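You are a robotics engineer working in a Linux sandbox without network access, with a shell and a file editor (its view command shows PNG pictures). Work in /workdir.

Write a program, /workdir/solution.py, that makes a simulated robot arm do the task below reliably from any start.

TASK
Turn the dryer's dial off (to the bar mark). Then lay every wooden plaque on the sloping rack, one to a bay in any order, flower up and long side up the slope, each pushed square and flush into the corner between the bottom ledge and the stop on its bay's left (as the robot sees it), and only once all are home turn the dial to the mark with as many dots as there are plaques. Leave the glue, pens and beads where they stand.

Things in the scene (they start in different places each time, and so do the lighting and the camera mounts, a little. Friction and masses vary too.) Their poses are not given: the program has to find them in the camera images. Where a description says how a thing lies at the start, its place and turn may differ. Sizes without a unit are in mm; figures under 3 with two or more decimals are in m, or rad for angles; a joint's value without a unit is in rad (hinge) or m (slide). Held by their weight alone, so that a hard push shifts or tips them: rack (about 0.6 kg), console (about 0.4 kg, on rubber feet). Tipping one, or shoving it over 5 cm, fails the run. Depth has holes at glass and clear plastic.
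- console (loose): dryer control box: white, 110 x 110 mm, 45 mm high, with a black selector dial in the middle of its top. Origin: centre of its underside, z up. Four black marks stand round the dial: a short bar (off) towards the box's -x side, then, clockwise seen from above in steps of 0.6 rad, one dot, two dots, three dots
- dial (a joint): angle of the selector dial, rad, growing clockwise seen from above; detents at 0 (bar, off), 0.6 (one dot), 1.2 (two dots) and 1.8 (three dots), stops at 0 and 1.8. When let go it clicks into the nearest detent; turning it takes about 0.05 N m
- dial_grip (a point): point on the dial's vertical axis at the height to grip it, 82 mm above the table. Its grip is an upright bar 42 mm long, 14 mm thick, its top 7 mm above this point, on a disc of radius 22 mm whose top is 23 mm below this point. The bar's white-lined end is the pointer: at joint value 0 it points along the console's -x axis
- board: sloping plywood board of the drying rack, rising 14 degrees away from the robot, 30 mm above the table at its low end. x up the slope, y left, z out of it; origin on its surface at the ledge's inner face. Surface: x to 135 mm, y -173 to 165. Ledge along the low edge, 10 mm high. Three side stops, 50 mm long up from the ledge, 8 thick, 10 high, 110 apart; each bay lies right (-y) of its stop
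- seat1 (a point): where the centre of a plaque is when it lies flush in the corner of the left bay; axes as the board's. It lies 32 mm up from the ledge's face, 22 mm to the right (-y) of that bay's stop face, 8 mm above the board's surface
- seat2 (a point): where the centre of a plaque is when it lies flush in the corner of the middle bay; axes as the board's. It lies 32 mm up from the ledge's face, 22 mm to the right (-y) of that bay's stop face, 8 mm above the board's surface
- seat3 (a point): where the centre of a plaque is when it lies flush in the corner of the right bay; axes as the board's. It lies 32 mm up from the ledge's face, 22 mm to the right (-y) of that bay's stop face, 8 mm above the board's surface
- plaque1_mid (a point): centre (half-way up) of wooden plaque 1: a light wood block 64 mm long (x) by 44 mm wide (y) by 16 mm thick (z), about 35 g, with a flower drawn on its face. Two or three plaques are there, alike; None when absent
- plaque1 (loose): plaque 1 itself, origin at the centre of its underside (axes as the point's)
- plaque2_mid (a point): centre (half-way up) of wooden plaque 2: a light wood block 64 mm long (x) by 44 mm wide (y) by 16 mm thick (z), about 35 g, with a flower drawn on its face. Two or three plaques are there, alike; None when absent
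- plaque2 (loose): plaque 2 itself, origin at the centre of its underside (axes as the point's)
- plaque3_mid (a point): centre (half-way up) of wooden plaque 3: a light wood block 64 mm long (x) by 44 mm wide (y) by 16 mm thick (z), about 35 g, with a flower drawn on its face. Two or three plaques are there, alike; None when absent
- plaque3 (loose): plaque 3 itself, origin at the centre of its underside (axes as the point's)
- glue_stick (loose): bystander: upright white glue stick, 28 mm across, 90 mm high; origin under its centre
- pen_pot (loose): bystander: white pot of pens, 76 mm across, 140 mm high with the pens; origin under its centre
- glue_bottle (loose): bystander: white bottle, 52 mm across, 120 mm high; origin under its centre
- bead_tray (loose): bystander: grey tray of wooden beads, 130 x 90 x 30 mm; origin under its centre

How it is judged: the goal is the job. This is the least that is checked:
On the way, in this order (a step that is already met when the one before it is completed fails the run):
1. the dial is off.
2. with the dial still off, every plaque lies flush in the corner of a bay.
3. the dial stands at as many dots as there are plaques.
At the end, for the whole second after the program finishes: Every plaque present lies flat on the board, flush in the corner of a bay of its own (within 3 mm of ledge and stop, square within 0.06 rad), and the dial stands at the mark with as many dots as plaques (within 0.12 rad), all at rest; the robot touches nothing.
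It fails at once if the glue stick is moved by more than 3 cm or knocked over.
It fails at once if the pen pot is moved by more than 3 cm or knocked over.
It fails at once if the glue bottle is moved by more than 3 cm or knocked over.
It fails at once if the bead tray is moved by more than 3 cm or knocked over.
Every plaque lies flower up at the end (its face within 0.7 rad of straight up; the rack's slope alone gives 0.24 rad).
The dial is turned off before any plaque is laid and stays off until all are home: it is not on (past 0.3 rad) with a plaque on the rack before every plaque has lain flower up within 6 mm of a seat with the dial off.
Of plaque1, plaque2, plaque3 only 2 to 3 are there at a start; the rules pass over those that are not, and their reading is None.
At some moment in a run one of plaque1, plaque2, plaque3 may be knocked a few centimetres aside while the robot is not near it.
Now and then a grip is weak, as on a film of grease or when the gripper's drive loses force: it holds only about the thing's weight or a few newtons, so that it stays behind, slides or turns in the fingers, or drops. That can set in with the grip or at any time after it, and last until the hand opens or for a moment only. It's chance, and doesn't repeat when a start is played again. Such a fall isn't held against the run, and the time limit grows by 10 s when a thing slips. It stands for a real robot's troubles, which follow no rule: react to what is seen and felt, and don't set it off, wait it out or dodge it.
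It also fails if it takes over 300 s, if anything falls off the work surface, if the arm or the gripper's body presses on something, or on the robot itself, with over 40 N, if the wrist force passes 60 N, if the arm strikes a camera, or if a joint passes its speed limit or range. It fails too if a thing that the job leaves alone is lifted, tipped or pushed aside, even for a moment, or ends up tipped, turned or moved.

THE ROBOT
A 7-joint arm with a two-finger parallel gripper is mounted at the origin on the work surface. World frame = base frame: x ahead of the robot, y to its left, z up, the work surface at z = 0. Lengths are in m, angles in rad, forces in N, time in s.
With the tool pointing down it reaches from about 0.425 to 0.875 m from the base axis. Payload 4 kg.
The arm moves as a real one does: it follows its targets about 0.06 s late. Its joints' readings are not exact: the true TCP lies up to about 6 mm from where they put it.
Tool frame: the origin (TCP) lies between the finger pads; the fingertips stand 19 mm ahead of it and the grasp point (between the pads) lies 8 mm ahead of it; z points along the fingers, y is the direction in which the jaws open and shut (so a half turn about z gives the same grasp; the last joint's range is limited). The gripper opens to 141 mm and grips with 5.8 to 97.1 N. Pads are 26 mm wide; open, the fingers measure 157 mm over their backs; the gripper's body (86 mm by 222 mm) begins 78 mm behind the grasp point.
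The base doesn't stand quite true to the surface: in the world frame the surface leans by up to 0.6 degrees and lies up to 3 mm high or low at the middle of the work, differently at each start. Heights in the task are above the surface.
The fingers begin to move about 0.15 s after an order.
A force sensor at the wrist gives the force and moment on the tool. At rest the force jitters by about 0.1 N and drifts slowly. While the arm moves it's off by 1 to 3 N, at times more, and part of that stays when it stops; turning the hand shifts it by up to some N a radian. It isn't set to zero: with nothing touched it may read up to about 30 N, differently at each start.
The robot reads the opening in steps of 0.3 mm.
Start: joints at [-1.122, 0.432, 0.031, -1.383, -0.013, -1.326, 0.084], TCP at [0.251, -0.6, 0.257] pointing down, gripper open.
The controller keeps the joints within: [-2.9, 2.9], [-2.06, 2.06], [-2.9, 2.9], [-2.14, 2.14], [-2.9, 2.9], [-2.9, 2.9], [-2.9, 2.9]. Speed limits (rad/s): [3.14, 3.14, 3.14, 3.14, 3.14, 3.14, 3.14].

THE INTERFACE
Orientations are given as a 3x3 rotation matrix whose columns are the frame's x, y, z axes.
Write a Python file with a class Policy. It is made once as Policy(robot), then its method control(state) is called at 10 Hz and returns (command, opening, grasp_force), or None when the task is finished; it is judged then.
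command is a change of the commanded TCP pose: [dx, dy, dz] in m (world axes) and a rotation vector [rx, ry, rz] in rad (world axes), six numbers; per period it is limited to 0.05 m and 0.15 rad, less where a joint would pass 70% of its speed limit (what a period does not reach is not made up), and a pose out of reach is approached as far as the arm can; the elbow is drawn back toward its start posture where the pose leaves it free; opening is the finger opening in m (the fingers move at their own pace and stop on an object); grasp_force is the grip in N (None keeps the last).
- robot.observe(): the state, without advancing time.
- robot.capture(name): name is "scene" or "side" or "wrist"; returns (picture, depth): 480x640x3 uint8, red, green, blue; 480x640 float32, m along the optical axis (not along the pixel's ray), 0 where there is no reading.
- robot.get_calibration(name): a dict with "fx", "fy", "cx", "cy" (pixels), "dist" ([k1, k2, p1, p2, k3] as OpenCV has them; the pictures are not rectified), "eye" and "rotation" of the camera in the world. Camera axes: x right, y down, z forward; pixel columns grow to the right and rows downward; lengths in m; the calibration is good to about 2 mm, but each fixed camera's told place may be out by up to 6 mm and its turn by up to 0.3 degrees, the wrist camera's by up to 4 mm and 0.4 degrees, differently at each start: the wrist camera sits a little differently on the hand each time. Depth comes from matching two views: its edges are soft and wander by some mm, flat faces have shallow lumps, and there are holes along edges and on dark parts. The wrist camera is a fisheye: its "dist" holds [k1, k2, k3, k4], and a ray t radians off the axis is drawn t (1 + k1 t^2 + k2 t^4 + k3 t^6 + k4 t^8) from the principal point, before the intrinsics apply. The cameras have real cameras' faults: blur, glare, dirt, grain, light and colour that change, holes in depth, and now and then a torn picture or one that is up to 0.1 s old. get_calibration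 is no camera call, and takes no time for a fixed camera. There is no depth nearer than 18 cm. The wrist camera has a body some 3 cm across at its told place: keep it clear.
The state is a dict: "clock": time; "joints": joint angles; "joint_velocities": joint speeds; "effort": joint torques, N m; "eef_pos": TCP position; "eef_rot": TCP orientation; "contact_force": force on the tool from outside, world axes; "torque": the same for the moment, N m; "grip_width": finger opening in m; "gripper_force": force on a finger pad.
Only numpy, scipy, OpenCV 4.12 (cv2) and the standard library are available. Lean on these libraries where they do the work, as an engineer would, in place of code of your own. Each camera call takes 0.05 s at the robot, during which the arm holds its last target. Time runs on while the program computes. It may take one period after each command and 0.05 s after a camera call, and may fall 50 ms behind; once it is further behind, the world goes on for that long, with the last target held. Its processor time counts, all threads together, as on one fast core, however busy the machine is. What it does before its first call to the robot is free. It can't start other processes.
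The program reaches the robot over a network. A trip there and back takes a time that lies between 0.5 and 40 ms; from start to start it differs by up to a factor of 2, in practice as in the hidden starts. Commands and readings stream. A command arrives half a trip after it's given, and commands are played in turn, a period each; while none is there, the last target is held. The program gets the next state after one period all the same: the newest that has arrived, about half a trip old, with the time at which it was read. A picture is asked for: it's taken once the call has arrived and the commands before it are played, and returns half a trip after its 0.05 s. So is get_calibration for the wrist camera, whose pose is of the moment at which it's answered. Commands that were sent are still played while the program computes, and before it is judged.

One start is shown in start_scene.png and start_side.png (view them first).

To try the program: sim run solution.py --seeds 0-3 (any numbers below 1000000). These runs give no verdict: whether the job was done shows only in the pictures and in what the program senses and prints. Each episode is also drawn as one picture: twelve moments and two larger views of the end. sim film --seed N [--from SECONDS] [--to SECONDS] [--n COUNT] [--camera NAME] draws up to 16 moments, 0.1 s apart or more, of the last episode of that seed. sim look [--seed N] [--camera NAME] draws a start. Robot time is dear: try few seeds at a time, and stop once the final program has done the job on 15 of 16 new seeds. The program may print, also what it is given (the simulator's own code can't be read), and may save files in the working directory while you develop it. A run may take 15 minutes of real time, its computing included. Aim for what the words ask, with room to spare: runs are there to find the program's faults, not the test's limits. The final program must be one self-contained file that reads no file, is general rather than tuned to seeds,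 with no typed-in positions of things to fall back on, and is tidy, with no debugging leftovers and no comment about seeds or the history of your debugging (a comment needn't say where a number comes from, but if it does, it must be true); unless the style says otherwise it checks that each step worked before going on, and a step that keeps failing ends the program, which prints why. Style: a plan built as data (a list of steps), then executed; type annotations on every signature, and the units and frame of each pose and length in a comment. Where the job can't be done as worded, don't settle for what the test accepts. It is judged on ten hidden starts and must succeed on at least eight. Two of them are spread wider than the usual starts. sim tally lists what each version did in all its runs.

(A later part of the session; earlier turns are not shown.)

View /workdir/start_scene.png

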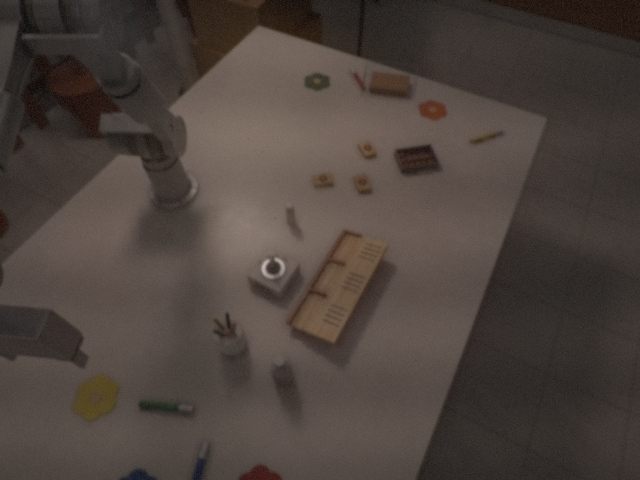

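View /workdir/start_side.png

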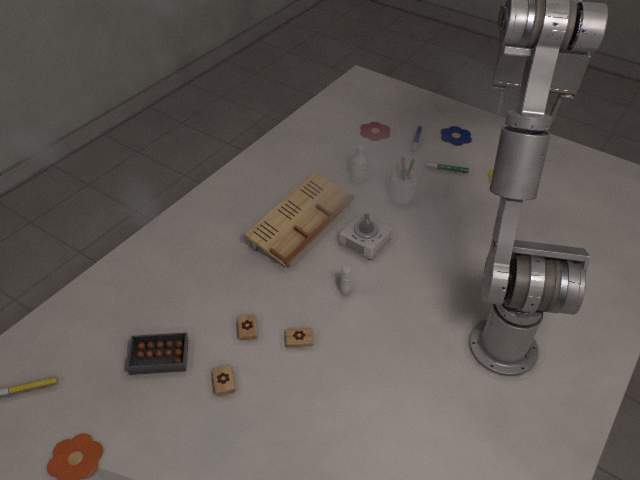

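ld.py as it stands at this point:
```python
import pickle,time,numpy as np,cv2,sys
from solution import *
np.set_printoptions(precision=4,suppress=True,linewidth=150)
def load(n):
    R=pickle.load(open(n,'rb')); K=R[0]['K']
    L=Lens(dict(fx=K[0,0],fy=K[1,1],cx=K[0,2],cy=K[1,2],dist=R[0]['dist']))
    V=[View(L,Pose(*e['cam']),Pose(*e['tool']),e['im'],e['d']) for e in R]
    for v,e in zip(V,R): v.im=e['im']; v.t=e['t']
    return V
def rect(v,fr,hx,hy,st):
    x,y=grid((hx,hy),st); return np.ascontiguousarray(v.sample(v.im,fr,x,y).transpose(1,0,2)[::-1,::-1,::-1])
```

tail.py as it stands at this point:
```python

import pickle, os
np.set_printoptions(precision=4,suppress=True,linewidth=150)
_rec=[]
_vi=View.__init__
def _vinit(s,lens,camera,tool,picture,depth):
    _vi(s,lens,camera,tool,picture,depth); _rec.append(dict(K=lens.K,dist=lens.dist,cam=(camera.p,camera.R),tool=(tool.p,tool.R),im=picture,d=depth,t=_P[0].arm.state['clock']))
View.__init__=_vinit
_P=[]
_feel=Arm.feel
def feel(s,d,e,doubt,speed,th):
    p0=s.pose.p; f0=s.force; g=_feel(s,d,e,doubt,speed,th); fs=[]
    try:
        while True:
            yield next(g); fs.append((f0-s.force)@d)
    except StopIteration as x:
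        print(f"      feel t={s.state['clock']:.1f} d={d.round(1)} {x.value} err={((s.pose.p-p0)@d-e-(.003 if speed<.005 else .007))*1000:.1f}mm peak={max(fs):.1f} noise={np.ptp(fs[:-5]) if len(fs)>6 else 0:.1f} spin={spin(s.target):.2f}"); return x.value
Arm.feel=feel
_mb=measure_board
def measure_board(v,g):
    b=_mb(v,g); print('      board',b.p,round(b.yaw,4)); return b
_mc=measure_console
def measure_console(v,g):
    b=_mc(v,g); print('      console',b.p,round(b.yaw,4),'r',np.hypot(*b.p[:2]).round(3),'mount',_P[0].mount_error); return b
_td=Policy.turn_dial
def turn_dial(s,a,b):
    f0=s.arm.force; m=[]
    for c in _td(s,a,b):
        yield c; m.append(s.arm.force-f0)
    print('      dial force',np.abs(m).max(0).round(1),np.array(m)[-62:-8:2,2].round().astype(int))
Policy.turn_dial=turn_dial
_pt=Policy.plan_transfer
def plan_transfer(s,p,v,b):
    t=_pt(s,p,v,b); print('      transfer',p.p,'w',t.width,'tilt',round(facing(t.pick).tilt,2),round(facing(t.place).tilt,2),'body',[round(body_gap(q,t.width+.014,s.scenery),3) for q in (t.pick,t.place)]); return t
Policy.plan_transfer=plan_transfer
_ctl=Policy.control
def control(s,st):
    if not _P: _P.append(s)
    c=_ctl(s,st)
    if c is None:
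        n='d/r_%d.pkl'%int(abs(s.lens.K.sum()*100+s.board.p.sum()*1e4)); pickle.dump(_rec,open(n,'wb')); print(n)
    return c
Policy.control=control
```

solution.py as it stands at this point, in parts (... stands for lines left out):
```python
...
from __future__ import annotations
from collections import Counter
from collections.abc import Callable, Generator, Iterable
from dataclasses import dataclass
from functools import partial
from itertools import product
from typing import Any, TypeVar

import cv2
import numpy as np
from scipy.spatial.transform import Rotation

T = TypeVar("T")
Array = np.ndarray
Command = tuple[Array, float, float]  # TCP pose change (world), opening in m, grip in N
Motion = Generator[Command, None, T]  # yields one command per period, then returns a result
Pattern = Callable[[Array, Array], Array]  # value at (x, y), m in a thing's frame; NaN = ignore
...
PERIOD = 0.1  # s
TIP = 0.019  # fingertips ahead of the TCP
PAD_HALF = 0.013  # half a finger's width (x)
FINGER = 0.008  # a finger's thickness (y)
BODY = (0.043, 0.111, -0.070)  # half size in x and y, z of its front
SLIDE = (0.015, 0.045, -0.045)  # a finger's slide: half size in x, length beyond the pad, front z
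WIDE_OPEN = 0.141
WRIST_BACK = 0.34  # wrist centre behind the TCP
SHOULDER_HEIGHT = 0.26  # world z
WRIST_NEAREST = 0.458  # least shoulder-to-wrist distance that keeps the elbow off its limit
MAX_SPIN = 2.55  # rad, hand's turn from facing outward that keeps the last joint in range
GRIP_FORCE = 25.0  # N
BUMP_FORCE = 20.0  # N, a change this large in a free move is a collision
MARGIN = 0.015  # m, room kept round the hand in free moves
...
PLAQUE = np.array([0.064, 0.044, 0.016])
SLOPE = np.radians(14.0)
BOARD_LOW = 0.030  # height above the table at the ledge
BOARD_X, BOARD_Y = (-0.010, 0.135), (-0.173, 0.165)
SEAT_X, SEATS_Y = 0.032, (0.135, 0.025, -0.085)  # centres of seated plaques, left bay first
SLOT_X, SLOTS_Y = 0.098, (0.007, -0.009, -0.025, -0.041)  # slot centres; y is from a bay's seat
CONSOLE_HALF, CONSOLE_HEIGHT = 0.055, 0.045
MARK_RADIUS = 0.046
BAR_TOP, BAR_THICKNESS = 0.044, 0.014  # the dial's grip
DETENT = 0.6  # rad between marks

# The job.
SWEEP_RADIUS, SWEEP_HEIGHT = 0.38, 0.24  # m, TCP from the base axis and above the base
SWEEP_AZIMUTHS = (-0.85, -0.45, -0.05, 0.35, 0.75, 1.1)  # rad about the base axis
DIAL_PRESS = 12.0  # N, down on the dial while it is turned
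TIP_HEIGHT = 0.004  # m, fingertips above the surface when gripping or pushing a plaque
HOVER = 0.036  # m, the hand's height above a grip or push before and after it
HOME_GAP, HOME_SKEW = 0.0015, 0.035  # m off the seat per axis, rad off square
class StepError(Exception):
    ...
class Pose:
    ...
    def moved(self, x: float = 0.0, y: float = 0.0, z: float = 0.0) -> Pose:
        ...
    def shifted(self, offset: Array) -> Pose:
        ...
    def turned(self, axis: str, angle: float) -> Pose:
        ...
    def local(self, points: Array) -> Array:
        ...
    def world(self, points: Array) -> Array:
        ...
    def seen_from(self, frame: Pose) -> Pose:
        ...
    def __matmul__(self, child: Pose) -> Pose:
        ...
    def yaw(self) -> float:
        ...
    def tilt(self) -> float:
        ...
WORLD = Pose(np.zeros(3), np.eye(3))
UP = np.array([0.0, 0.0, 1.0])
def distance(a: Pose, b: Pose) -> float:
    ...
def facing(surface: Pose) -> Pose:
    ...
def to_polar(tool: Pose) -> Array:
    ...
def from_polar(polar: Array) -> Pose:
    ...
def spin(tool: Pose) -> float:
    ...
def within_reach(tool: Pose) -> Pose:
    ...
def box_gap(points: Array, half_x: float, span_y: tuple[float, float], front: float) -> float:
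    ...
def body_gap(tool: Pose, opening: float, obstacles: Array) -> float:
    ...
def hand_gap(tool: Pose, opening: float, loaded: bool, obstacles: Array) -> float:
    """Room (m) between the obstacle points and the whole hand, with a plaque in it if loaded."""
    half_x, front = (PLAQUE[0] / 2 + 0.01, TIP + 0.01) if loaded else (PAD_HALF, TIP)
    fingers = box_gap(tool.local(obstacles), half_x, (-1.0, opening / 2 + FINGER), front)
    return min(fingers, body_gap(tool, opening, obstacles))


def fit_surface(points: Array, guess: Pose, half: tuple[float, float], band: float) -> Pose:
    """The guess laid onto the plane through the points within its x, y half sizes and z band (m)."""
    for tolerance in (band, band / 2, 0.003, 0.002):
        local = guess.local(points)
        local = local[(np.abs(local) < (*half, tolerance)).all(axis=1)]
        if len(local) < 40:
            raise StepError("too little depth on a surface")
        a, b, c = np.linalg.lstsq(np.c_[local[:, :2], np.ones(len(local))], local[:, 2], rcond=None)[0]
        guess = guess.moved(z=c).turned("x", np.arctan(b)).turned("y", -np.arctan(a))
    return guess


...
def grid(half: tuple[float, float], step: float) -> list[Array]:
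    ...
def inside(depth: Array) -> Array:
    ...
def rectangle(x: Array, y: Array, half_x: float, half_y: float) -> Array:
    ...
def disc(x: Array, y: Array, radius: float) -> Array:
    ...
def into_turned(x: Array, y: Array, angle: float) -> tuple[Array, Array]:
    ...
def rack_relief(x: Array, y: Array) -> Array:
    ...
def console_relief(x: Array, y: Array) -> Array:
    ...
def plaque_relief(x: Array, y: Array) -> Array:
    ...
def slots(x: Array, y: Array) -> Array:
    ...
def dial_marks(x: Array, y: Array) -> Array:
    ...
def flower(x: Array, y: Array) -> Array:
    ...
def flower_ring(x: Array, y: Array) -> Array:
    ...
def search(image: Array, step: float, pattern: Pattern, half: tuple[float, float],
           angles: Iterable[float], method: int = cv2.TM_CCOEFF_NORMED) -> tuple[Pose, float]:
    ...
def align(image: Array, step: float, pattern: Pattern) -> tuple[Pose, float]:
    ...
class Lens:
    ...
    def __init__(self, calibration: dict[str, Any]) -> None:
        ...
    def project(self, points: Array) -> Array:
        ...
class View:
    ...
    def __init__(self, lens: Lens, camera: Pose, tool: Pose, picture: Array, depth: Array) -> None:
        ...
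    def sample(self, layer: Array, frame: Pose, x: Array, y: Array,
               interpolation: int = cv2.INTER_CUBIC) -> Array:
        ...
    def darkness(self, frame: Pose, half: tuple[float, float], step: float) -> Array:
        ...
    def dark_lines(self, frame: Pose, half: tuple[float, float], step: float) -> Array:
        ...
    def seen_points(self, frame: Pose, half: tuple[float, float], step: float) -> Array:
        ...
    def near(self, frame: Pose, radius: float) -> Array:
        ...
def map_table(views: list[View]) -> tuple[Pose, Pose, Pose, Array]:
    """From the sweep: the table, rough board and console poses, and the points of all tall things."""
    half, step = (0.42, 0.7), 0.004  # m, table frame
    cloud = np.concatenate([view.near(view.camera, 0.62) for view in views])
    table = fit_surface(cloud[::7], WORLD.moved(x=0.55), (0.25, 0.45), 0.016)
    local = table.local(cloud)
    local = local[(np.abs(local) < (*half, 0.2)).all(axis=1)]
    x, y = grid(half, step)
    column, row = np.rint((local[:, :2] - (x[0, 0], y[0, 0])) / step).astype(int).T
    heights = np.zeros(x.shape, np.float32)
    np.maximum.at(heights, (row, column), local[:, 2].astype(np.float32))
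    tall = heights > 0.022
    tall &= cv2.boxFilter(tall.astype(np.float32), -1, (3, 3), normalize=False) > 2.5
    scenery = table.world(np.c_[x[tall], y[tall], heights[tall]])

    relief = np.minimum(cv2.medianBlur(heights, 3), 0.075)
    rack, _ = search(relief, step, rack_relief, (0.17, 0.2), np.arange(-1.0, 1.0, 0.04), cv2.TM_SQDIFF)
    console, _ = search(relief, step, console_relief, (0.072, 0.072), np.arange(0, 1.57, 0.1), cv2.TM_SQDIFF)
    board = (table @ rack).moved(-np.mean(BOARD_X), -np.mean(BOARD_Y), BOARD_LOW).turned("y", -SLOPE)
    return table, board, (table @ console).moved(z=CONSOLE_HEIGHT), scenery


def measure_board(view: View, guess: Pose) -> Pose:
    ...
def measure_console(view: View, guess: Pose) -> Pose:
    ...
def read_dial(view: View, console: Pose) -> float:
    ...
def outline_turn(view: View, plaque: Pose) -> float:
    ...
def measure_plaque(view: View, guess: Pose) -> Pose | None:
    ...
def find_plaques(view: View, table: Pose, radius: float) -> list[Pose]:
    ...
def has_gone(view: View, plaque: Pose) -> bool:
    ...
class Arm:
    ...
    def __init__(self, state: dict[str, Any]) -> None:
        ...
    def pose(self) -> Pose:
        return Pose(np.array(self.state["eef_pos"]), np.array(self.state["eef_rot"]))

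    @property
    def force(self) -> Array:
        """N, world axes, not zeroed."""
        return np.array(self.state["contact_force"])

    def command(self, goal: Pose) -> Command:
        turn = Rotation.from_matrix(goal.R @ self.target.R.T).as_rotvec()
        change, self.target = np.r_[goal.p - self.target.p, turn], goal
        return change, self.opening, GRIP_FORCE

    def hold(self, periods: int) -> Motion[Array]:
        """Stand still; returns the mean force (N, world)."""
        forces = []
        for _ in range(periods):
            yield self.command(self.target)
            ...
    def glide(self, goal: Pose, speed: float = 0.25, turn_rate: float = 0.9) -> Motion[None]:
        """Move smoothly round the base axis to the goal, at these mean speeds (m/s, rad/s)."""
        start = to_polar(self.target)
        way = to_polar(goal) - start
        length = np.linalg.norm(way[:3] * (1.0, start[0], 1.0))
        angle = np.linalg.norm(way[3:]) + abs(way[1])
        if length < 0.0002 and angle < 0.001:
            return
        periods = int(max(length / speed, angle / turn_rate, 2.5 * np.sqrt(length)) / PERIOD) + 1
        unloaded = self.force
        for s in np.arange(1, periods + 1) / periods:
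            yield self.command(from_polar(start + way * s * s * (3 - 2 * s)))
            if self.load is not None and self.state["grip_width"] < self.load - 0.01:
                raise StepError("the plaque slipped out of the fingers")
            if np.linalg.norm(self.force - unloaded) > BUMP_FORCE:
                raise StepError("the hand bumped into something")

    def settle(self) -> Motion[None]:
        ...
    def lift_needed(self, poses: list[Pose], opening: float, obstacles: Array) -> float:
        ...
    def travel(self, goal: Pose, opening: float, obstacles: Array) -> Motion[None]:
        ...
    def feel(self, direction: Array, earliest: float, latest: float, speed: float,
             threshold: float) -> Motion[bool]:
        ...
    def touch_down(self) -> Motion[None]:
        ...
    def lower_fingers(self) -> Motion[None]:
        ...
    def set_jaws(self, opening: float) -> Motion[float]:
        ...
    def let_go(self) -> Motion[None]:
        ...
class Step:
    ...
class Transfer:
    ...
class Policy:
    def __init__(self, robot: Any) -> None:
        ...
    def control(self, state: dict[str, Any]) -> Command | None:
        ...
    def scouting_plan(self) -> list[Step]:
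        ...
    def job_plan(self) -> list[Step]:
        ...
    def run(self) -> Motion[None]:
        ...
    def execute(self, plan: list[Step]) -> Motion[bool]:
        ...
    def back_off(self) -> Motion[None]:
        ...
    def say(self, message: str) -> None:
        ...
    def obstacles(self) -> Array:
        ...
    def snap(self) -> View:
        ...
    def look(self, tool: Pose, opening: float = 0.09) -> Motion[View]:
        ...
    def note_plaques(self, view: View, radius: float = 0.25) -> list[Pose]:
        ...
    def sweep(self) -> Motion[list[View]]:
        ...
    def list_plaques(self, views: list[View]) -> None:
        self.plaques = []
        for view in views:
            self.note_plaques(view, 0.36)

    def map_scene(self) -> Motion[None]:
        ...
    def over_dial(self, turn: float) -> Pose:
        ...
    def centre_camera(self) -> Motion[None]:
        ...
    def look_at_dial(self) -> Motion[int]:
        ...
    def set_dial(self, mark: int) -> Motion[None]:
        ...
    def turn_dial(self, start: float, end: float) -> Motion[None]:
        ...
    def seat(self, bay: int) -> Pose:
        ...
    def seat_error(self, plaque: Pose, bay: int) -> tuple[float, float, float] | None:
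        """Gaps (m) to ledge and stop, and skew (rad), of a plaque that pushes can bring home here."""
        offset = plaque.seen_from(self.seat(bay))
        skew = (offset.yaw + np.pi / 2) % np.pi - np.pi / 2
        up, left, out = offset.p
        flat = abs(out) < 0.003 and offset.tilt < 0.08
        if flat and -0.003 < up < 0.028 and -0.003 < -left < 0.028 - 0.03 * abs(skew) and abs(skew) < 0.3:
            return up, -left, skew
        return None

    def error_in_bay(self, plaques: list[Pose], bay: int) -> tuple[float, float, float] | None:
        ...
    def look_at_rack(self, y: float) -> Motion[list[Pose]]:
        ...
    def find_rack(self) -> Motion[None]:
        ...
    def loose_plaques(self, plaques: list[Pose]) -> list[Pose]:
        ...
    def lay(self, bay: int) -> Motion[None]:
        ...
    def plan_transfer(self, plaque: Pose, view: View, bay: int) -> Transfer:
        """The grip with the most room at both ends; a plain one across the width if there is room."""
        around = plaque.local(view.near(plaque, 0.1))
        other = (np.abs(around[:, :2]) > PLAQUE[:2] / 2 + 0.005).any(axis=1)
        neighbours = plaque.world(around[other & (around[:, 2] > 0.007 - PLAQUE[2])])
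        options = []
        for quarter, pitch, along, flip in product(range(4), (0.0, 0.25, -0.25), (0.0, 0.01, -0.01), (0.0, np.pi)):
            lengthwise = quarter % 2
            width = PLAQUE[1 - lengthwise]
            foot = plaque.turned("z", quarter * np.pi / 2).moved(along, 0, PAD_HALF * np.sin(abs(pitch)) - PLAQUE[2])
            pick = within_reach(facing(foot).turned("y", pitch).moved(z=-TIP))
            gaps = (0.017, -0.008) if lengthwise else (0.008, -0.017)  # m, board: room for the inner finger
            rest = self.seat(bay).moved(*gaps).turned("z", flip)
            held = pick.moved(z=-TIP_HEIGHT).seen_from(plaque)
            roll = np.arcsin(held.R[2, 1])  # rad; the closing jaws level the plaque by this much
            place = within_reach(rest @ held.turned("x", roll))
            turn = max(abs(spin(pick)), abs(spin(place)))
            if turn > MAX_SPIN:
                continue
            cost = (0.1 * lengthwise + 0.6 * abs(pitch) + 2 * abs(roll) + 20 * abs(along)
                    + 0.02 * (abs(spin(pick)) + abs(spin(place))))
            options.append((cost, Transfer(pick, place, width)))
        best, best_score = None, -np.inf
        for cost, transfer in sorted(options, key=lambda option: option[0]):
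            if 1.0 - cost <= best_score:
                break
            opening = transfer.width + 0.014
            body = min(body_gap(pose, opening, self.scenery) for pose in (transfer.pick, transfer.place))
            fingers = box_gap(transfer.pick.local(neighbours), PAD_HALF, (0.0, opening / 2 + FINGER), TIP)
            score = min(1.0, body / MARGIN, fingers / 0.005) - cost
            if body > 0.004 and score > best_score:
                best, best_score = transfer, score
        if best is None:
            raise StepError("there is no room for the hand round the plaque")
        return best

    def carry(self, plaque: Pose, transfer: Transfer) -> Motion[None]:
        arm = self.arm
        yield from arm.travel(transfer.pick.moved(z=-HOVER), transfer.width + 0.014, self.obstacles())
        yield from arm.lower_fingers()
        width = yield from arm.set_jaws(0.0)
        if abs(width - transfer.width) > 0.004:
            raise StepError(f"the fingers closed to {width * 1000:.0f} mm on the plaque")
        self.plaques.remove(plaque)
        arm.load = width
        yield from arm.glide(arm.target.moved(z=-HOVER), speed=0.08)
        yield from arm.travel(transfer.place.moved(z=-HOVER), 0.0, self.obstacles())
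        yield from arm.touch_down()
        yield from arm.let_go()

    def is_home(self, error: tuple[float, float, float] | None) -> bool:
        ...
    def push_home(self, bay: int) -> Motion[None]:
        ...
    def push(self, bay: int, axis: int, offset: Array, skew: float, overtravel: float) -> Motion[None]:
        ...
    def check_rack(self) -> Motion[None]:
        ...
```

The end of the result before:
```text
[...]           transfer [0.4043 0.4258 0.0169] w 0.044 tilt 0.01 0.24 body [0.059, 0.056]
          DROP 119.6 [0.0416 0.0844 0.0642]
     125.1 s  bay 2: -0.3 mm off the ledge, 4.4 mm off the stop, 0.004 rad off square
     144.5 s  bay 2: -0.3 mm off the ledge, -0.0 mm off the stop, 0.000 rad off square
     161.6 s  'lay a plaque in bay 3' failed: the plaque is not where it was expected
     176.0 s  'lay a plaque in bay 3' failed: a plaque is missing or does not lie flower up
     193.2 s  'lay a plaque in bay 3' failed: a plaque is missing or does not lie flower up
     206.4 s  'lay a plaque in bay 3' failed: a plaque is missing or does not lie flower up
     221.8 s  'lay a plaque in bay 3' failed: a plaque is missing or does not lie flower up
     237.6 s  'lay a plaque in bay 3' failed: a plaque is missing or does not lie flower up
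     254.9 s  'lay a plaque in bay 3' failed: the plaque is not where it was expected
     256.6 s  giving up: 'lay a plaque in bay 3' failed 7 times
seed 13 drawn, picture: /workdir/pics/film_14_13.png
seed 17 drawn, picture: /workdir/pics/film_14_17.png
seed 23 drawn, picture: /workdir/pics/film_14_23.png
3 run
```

```bash
cd /workdir; sim film --seed 23 --from 55.6 --to 60 --n 8 --camera wrist; wc -l solution.py; ls -la d; ulimit -a | grep -i "file size"
```

View /workdir/pics/film_14_23.png

```text
picture: /workdir/pics/part_1_23.png
973 solution.py
total 636904
drwxr-xr-x 2 agent agent     4096 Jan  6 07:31 .
drwxr-xr-x 4 agent agent     4096 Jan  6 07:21 ..
-rw-r--r-- 1 agent agent 25816716 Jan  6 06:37 p1_0.pkl
-rw-r--r-- 1 agent agent 23665288 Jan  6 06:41 p2.pkl
-rw-r--r-- 1 agent agent 45168122 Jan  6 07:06 r_91040.pkl
-rw-r--r-- 1 agent agent 51620657 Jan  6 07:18 r_91342.pkl
-rw-r--r-- 1 agent agent 60224037 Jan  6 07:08 r_91364.pkl
-rw-r--r-- 1 agent agent 51620657 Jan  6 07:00 r_91382.pkl
-rw-r--r-- 1 agent agent 67108864 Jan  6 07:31 r_91404.pkl
-rw-r--r-- 1 agent agent 53771502 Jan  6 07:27 r_91683.pkl
-rw-r--r-- 1 agent agent 51620657 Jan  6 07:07 r_91743.pkl
-rw-r--r-- 1 agent agent 66676572 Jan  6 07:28 r_92199.pkl
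-rw-r--r-- 1 agent agent 45168122 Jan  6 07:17 r_92439.pkl
-rw-r--r-- 1 agent agent 45168122 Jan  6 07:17 r_92472.pkl
-rw-r--r-- 1 agent agent 64525727 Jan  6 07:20 r_92569.pkl
core file size              (blocks, -c) 0
file size                   (blocks, -f) unlimited
```

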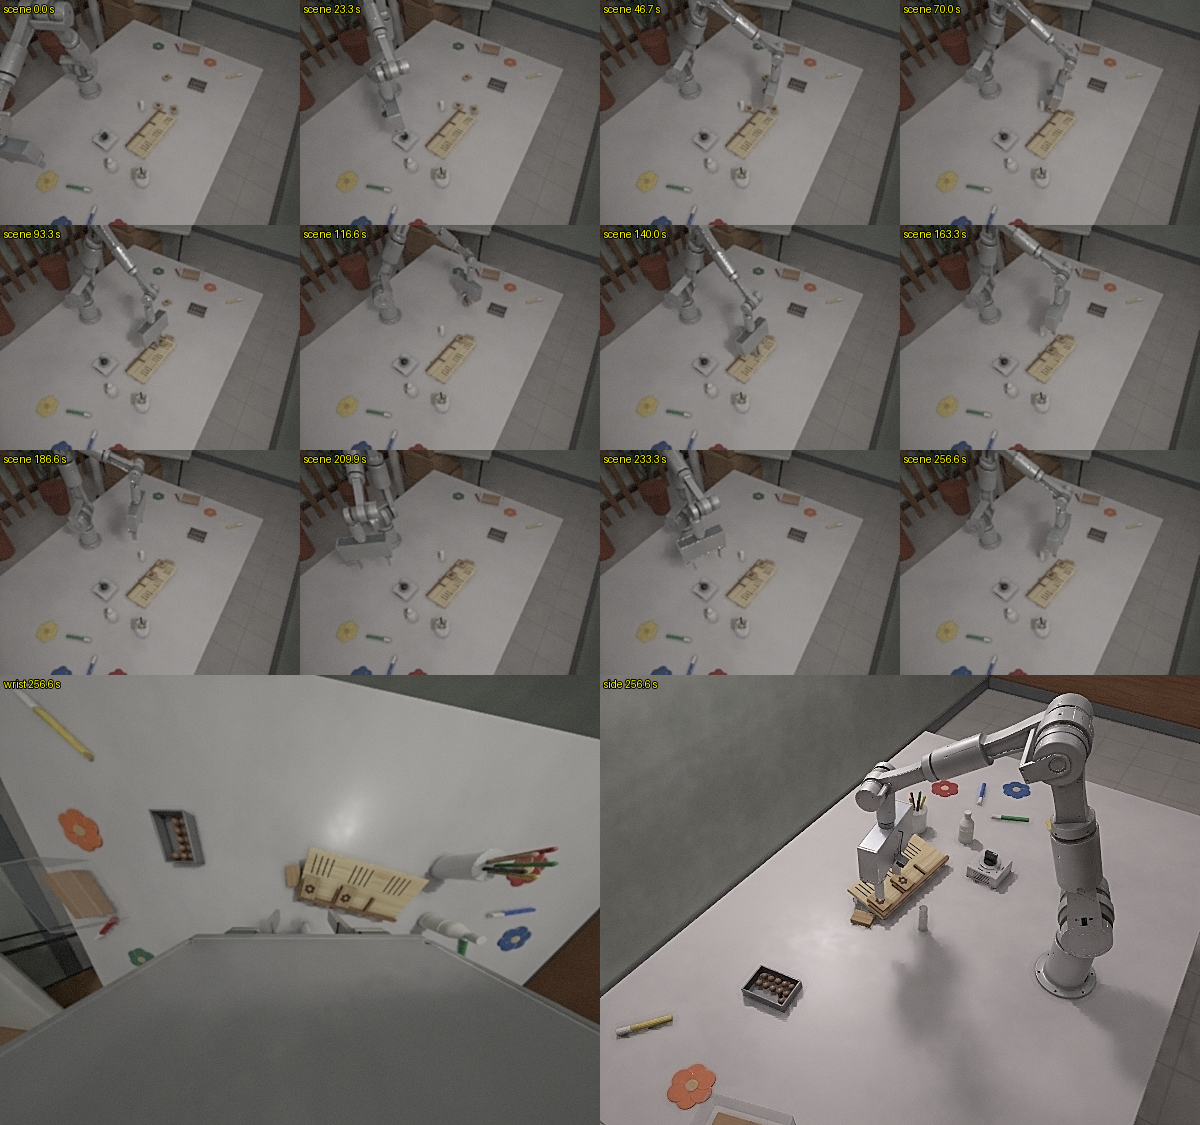

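View /workdir/pics/part_1_23.png

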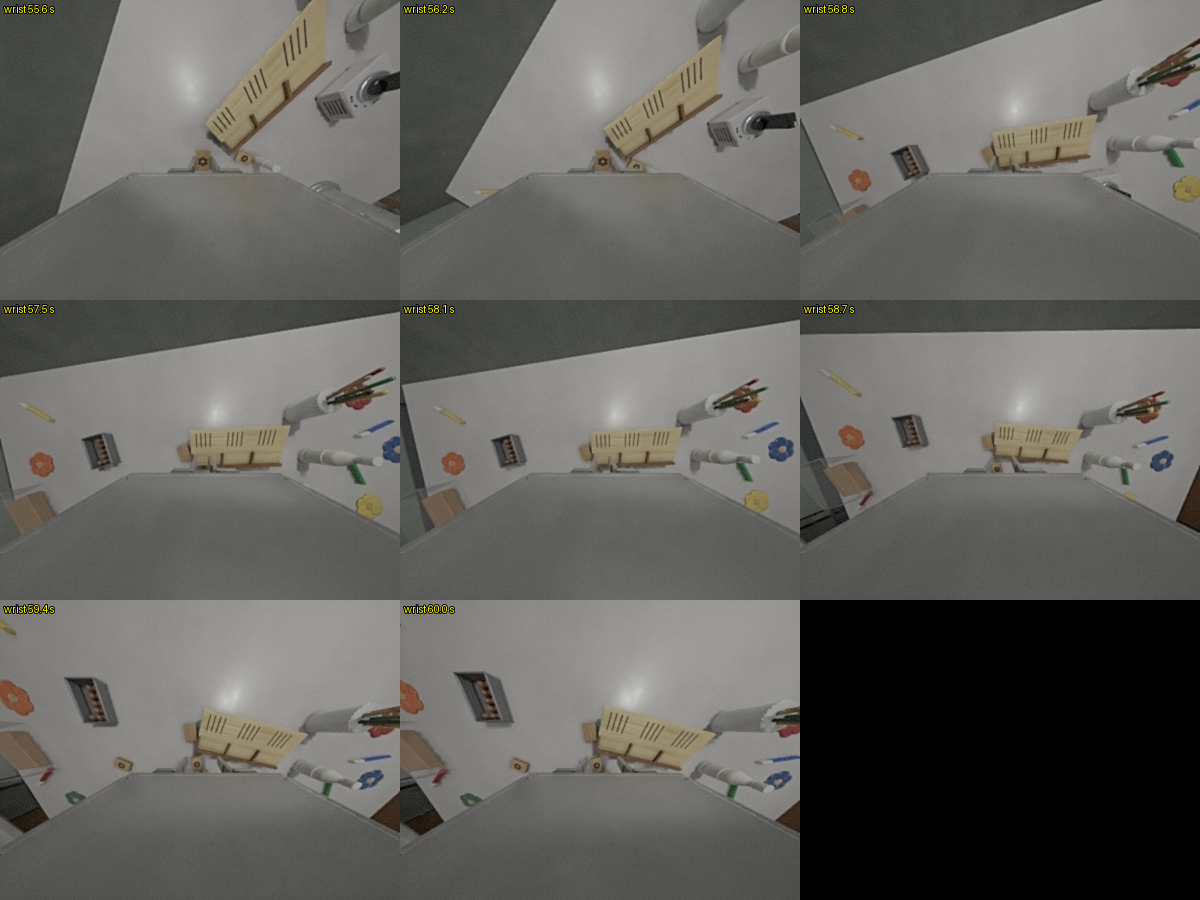

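```bash
cd /workdir; rm d/r_91404.pkl; cat > t5.py <<'E'
from ld import *
rows=[]; ims=[]
for n in sys.argv[1:]:
    V=load(n); tb,bd,co,sc=map_table(V[:6])
    S=[find_plaques(v,tb,.5) for v in V[:6]]; U=[]
    for p in sum(S,[]):
        if all(distance(p,u)>.03 for u in U): U.append(p)
    for v,s in zip(V,S):
        for u in U:
            l=v.tool.local(u.p); rows.append((l[0]-.084,l[1],any(distance(u,p)<.03 for p in s)))
    L=tb.local(sc); im=np.zeros((351,211),np.float32); im[np.rint(L[:,1]/.004+175).astype(int),np.rint(L[:,0]/.004+105).astype(int)]=L[:,2]
    k,lab,st,_=cv2.connectedComponentsWithStats((im>0).astype('u1'))
    print(n,len(U),[(int(st[i,4]),round(float(im[lab==i].max()),3)) for i in range(1,k) if im[lab==i].max()>.07])
    ims.append(cv2.applyColorMap((im/.16*255).clip(0,255).astype('u1'),cv2.COLORMAP_TURBO)[40:330])
for r in sorted(rows,key=lambda r:np.hypot(*r[:2])):
    if .27<np.hypot(*r[:2])<.5 and r[0]>-.12: print(np.round(np.hypot(*r[:2]),2),np.round(r[:2],2),r[2],end=' | ')
cv2.imwrite('m.png',cv2.resize(np.vstack([np.hstack(ims[:5]),np.hstack(ims[5:10])]),None,fx=1.7,fy=1.7,interpolation=0))
E
python3 t5.py d/r_*.pkl
```

View /workdir/m.png

```text
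d/r_91040.pkl 2 [(204, 0.122), (146, 0.122), (862, 0.091), (68, 0.093)]
d/r_91342.pkl 3 [(311, 0.141), (157, 0.123), (888, 0.092), (53, 0.107)]
d/r_91364.pkl 3 [(311, 0.141), (157, 0.123), (888, 0.092), (53, 0.107)]
d/r_91382.pkl 3 [(238, 0.14), (145, 0.121), (863, 0.172), (56, 0.092)]
d/r_91683.pkl 2 [(271, 0.143), (156, 0.122), (4, 0.134), (1, 0.095), (869, 0.092), (3, 0.198), (56, 0.092), (3, 0.071), (2, 0.075)]
d/r_91743.pkl 3 [(315, 0.141), (147, 0.123), (890, 0.091), (77, 0.093)]
d/r_92199.pkl 2 [(307, 0.141), (127, 0.122), (898, 0.091), (65, 0.198)]
d/r_92439.pkl 2 [(142, 0.123), (249, 0.14), (868, 0.199), (67, 0.093)]
d/r_92472.pkl 2 [(266, 0.141), (171, 0.123), (904, 0.091), (66, 0.188)]
d/r_92569.pkl 3 [(299, 0.14), (129, 0.122), (899, 0.091), (1, 0.195), (61, 0.092)]
0.28 [0.02 0.28] True | 0.28 [-0.11  0.26] True | 0.28 [0.08 0.27] True | 0.28 [0.07 0.27] True | 0.28 [0.07 0.27] True | 0.28 [0.1  0.27] True | 0.28 [0.1  0.27] True | 0.29 [-0.11 -0.27] True | 0.29 [0.16 0.24] True | 0.29 [0.21 0.2 ] True | 0.29 [0.21 0.2 ] True | 0.3 [ 0.18 -0.24] True | 0.3 [0.03 0.3 ] True | 0.31 [ 0.06 -0.31] True | 0.31 [-0.09 -0.3 ] True | 0.31 [ 0.14 -0.28] True | 0.31 [0.17 0.26] True | 0.33 [-0.01 -0.33] True | 0.33 [-0.11 -0.31] True | 0.34 [0.2  0.27] True | 0.34 [ 0.19 -0.28] True | 0.34 [-0.06 -0.34] True | 0.34 [-0.09 -0.33] True | 0.35 [-0.   -0.35] True | 0.36 [0.03 0.36] False | 0.38 [ 0.15 -0.35] True | 0.38 [ 0.15 -0.35] True | 0.39 [-0.03  0.39] False | 0.39 [-0.01 -0.39] True | 0.39 [-0.01 -0.39] True | 0.4 [-0.02  0.4 ] False | 0.4 [-0.06 -0.39] True | 0.4 [ 0.01 -0.4 ] True | 0.4 [ 0.01 -0.4 ] True | 0.4 [-0.01 -0.4 ] True | 0.41 [-0.04  0.41] False | 0.42 [-0.05 -0.41] True | 0.42 [-0.01  0.42] False | 0.43 [0.11 0.42] False | 0.43 [0.11 0.42] False | 0.43 [-0.06 -0.43] True | 0.44 [-0.06 -0.44] True | 0.44 [0.04 0.44] False | 0.44 [-0.06  0.44] False | 0.44 [-0.06  0.44] False | 0.44 [-0.05  0.44] False | 0.44 [-0.03 -0.44] True | 0.46 [-0.1   0.45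] False | 0.47 [ 0.04 -0.47] True | 0.49 [0.06 0.48] False | 0.49 [-0.01 -0.49] True | 0.5 [-0.1  -0.49] True |
```

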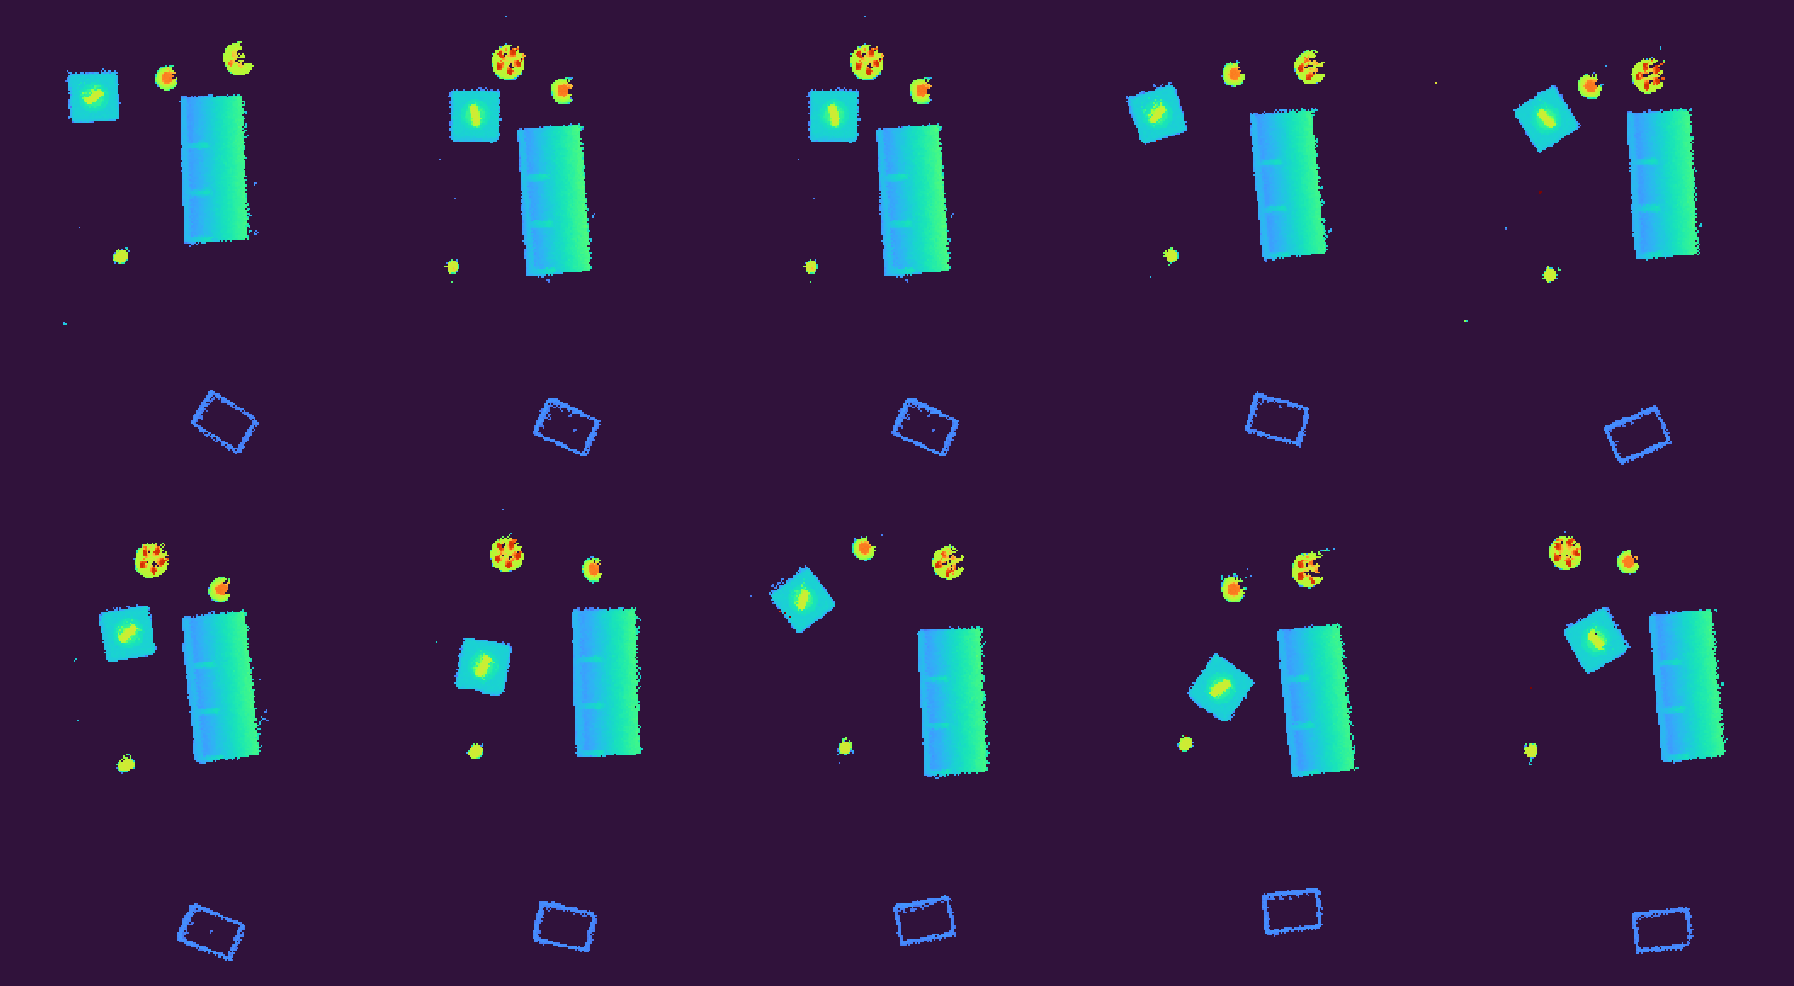

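```bash
cd /workdir; python3 - <<'E'
s=open('solution.py').read()
def rep(a,b):
    global s
    assert s.count(a)==1,a
    s=s.replace(a,b)
rep("from scipy.spatial.transform","from scipy.spatial import KDTree\nfrom scipy.spatial.transform")
rep('''def fit_surface(''','''def solid(points: Array) -> Array:
    """The points that have company; this drops the strays that depth edges scatter in mid-air."""
    return points[KDTree(points).query(points, [8], distance_upper_bound=0.007)[0][:, 0] < np.inf]


def fit_surface(''')
rep('''    local = local[(np.abs(local) < (*half, 0.2)).all(axis=1)]
''','''    local = solid(local[(np.abs(local) < (*half, 0.2)).all(axis=1) & (local[:, 2] > 0.022)])
''')
rep('''    tall = heights > 0.022
    tall &= cv2.boxFilter(tall.astype(np.float32), -1, (3, 3), normalize=False) > 2.5
    scenery = table.world(np.c_[x[tall], y[tall], heights[tall]])
''','''    heights[heights > 0.105] = TALLEST  # the tips of the pens can be missing from the depth
    scenery = table.world(np.dstack([x, y, heights])[heights > 0])
''')
rep("DETENT = 0.6  # rad between marks\n","DETENT = 0.6  # rad between marks\nTALLEST = 0.140  # the pen pot with its pens\n")
rep("neighbours = plaque.world(around[other & (around[:, 2] > 0.007 - PLAQUE[2])])","neighbours = plaque.world(solid(around[other & (around[:, 2] > 0.007 - PLAQUE[2])]))")
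rep("self.note_plaques(view, 0.36)","self.note_plaques(view, 0.45)")
rep('''            if self.load is not None and self.state["grip_width"] < self.load - 0.01:
                raise StepError("the plaque slipped out of the fingers")
''','')
rep('''    def command(self, goal: Pose) -> Command:
''','''    def command(self, goal: Pose) -> Command:
        """The command for one period that sends the TCP to the goal, unless the load is lost."""
        if self.load is not None and self.state["grip_width"] < self.load - 0.01:
            raise StepError("the plaque slipped out of the fingers")
''')
rep("flat = abs(out) < 0.003 and offset.tilt < 0.08","flat = abs(out) < 0.004 and offset.tilt < 0.1")
rep("-0.003 < up < 0.028 and -0.003 < -left","-0.006 < up < 0.028 and -0.006 < -left")
rep('''        yield from arm.touch_down()
        yield from arm.let_go()
''','''        yield from arm.touch_down()
        self.plaques.append(arm.pose @ plaque.seen_from(transfer.pick.moved(z=-TIP_HEIGHT)))
        yield from arm.let_go()
''')
open('solution.py','w').write(s)
s=open('tail.py').read()
rep("pickle.dump(_rec,","pickle.dump(_rec[:6]+_rec[6:][-24:],")
open('tail.py','w').write(s)
E
python3 -c "
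from solution import *
print(solid(np.empty((0,3))).shape, solid(np.zeros((2,3))).shape)"
sed -i 's/^    S=\[find.*/    S=[];U=[];t=time.process_time();map_table(V[:6]);print(time.process_time()-t,bd.p,bd.yaw,co.p)/; s/if im\[lab==i\].max()>.07/if im[lab==i].max()>.05/' t5.py; python3 t5.py d/r_*.pkl
```

View /workdir/m.png

```text
(0, 3) (0, 3)
0.5515399959999998 [ 0.5678 -0.1374  0.0339] -0.038843096960603146 [ 0.3502 -0.3118  0.0505]
d/r_91040.pkl 0 [(191, 0.14), (130, 0.14), (822, 0.091), (3169, 0.065), (59, 0.093)]
0.4786301179999999 [ 0.5278 -0.0589  0.0326] -0.07891971812126164 [ 0.4017 -0.2718  0.0479]
d/r_91342.pkl 0 [(284, 0.14), (134, 0.14), (855, 0.092), (3274, 0.067), (45, 0.094)]
0.49891795099999925 [ 0.5278 -0.0589  0.0326] -0.07891971812126164 [ 0.4017 -0.2718  0.0479]
d/r_91364.pkl 0 [(284, 0.14), (134, 0.14), (855, 0.092), (3274, 0.067), (45, 0.094)]
0.5600857990000012 [ 0.5644 -0.0967  0.027 ] -0.12161959372452898 [ 0.318  -0.2763  0.0407]
d/r_91382.pkl 0 [(219, 0.14), (128, 0.14), (822, 0.092), (3168, 0.065), (45, 0.092)]
0.4624981300000002 [ 0.5998 -0.1016  0.0288] -0.04051847145429576 [ 0.3902 -0.2641  0.0444]
d/r_91683.pkl 0 [(253, 0.14), (139, 0.14), (844, 0.092), (3193, 0.065), (55, 0.092)]
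0.4766628999999991 [ 0.5842 -0.0767  0.0292] -0.12156604066013682 [ 0.4296 -0.2122  0.0422]
d/r_91743.pkl 0 [(289, 0.14), (131, 0.14), (868, 0.091), (3248, 0.066), (64, 0.093)]
0.5505457059999976 [ 0.6477 -0.0897  0.0305] -0.04187173441928333 [ 0.422  -0.1363  0.0449]
d/r_92199.pkl 0 [(282, 0.14), (107, 0.14), (3219, 0.064), (873, 0.091), (58, 0.092)]
0.5505283409999997 [ 0.6197 -0.0452  0.0325] -0.037656420017719516 [ 0.3299 -0.2876  0.0493]
d/r_92439.pkl 0 [(122, 0.14), (220, 0.14), (819, 0.091), (3158, 0.067), (54, 0.093)]
0.5041097480000012 [ 0.6281 -0.0446  0.0307] -0.12054752798042224 [ 0.4656 -0.084   0.0441]
d/r_92472.pkl 0 [(236, 0.14), (148, 0.14), (3215, 0.065), (895, 0.091), (56, 0.092)]
0.5411783020000023 [ 0.6603 -0.0789  0.0295] -0.07851140902087292 [ 0.5064 -0.1958  0.0466]
d/r_92569.pkl 0 [(287, 0.14), (116, 0.14), (873, 0.091), (3213, 0.065), (46, 0.092)]
```

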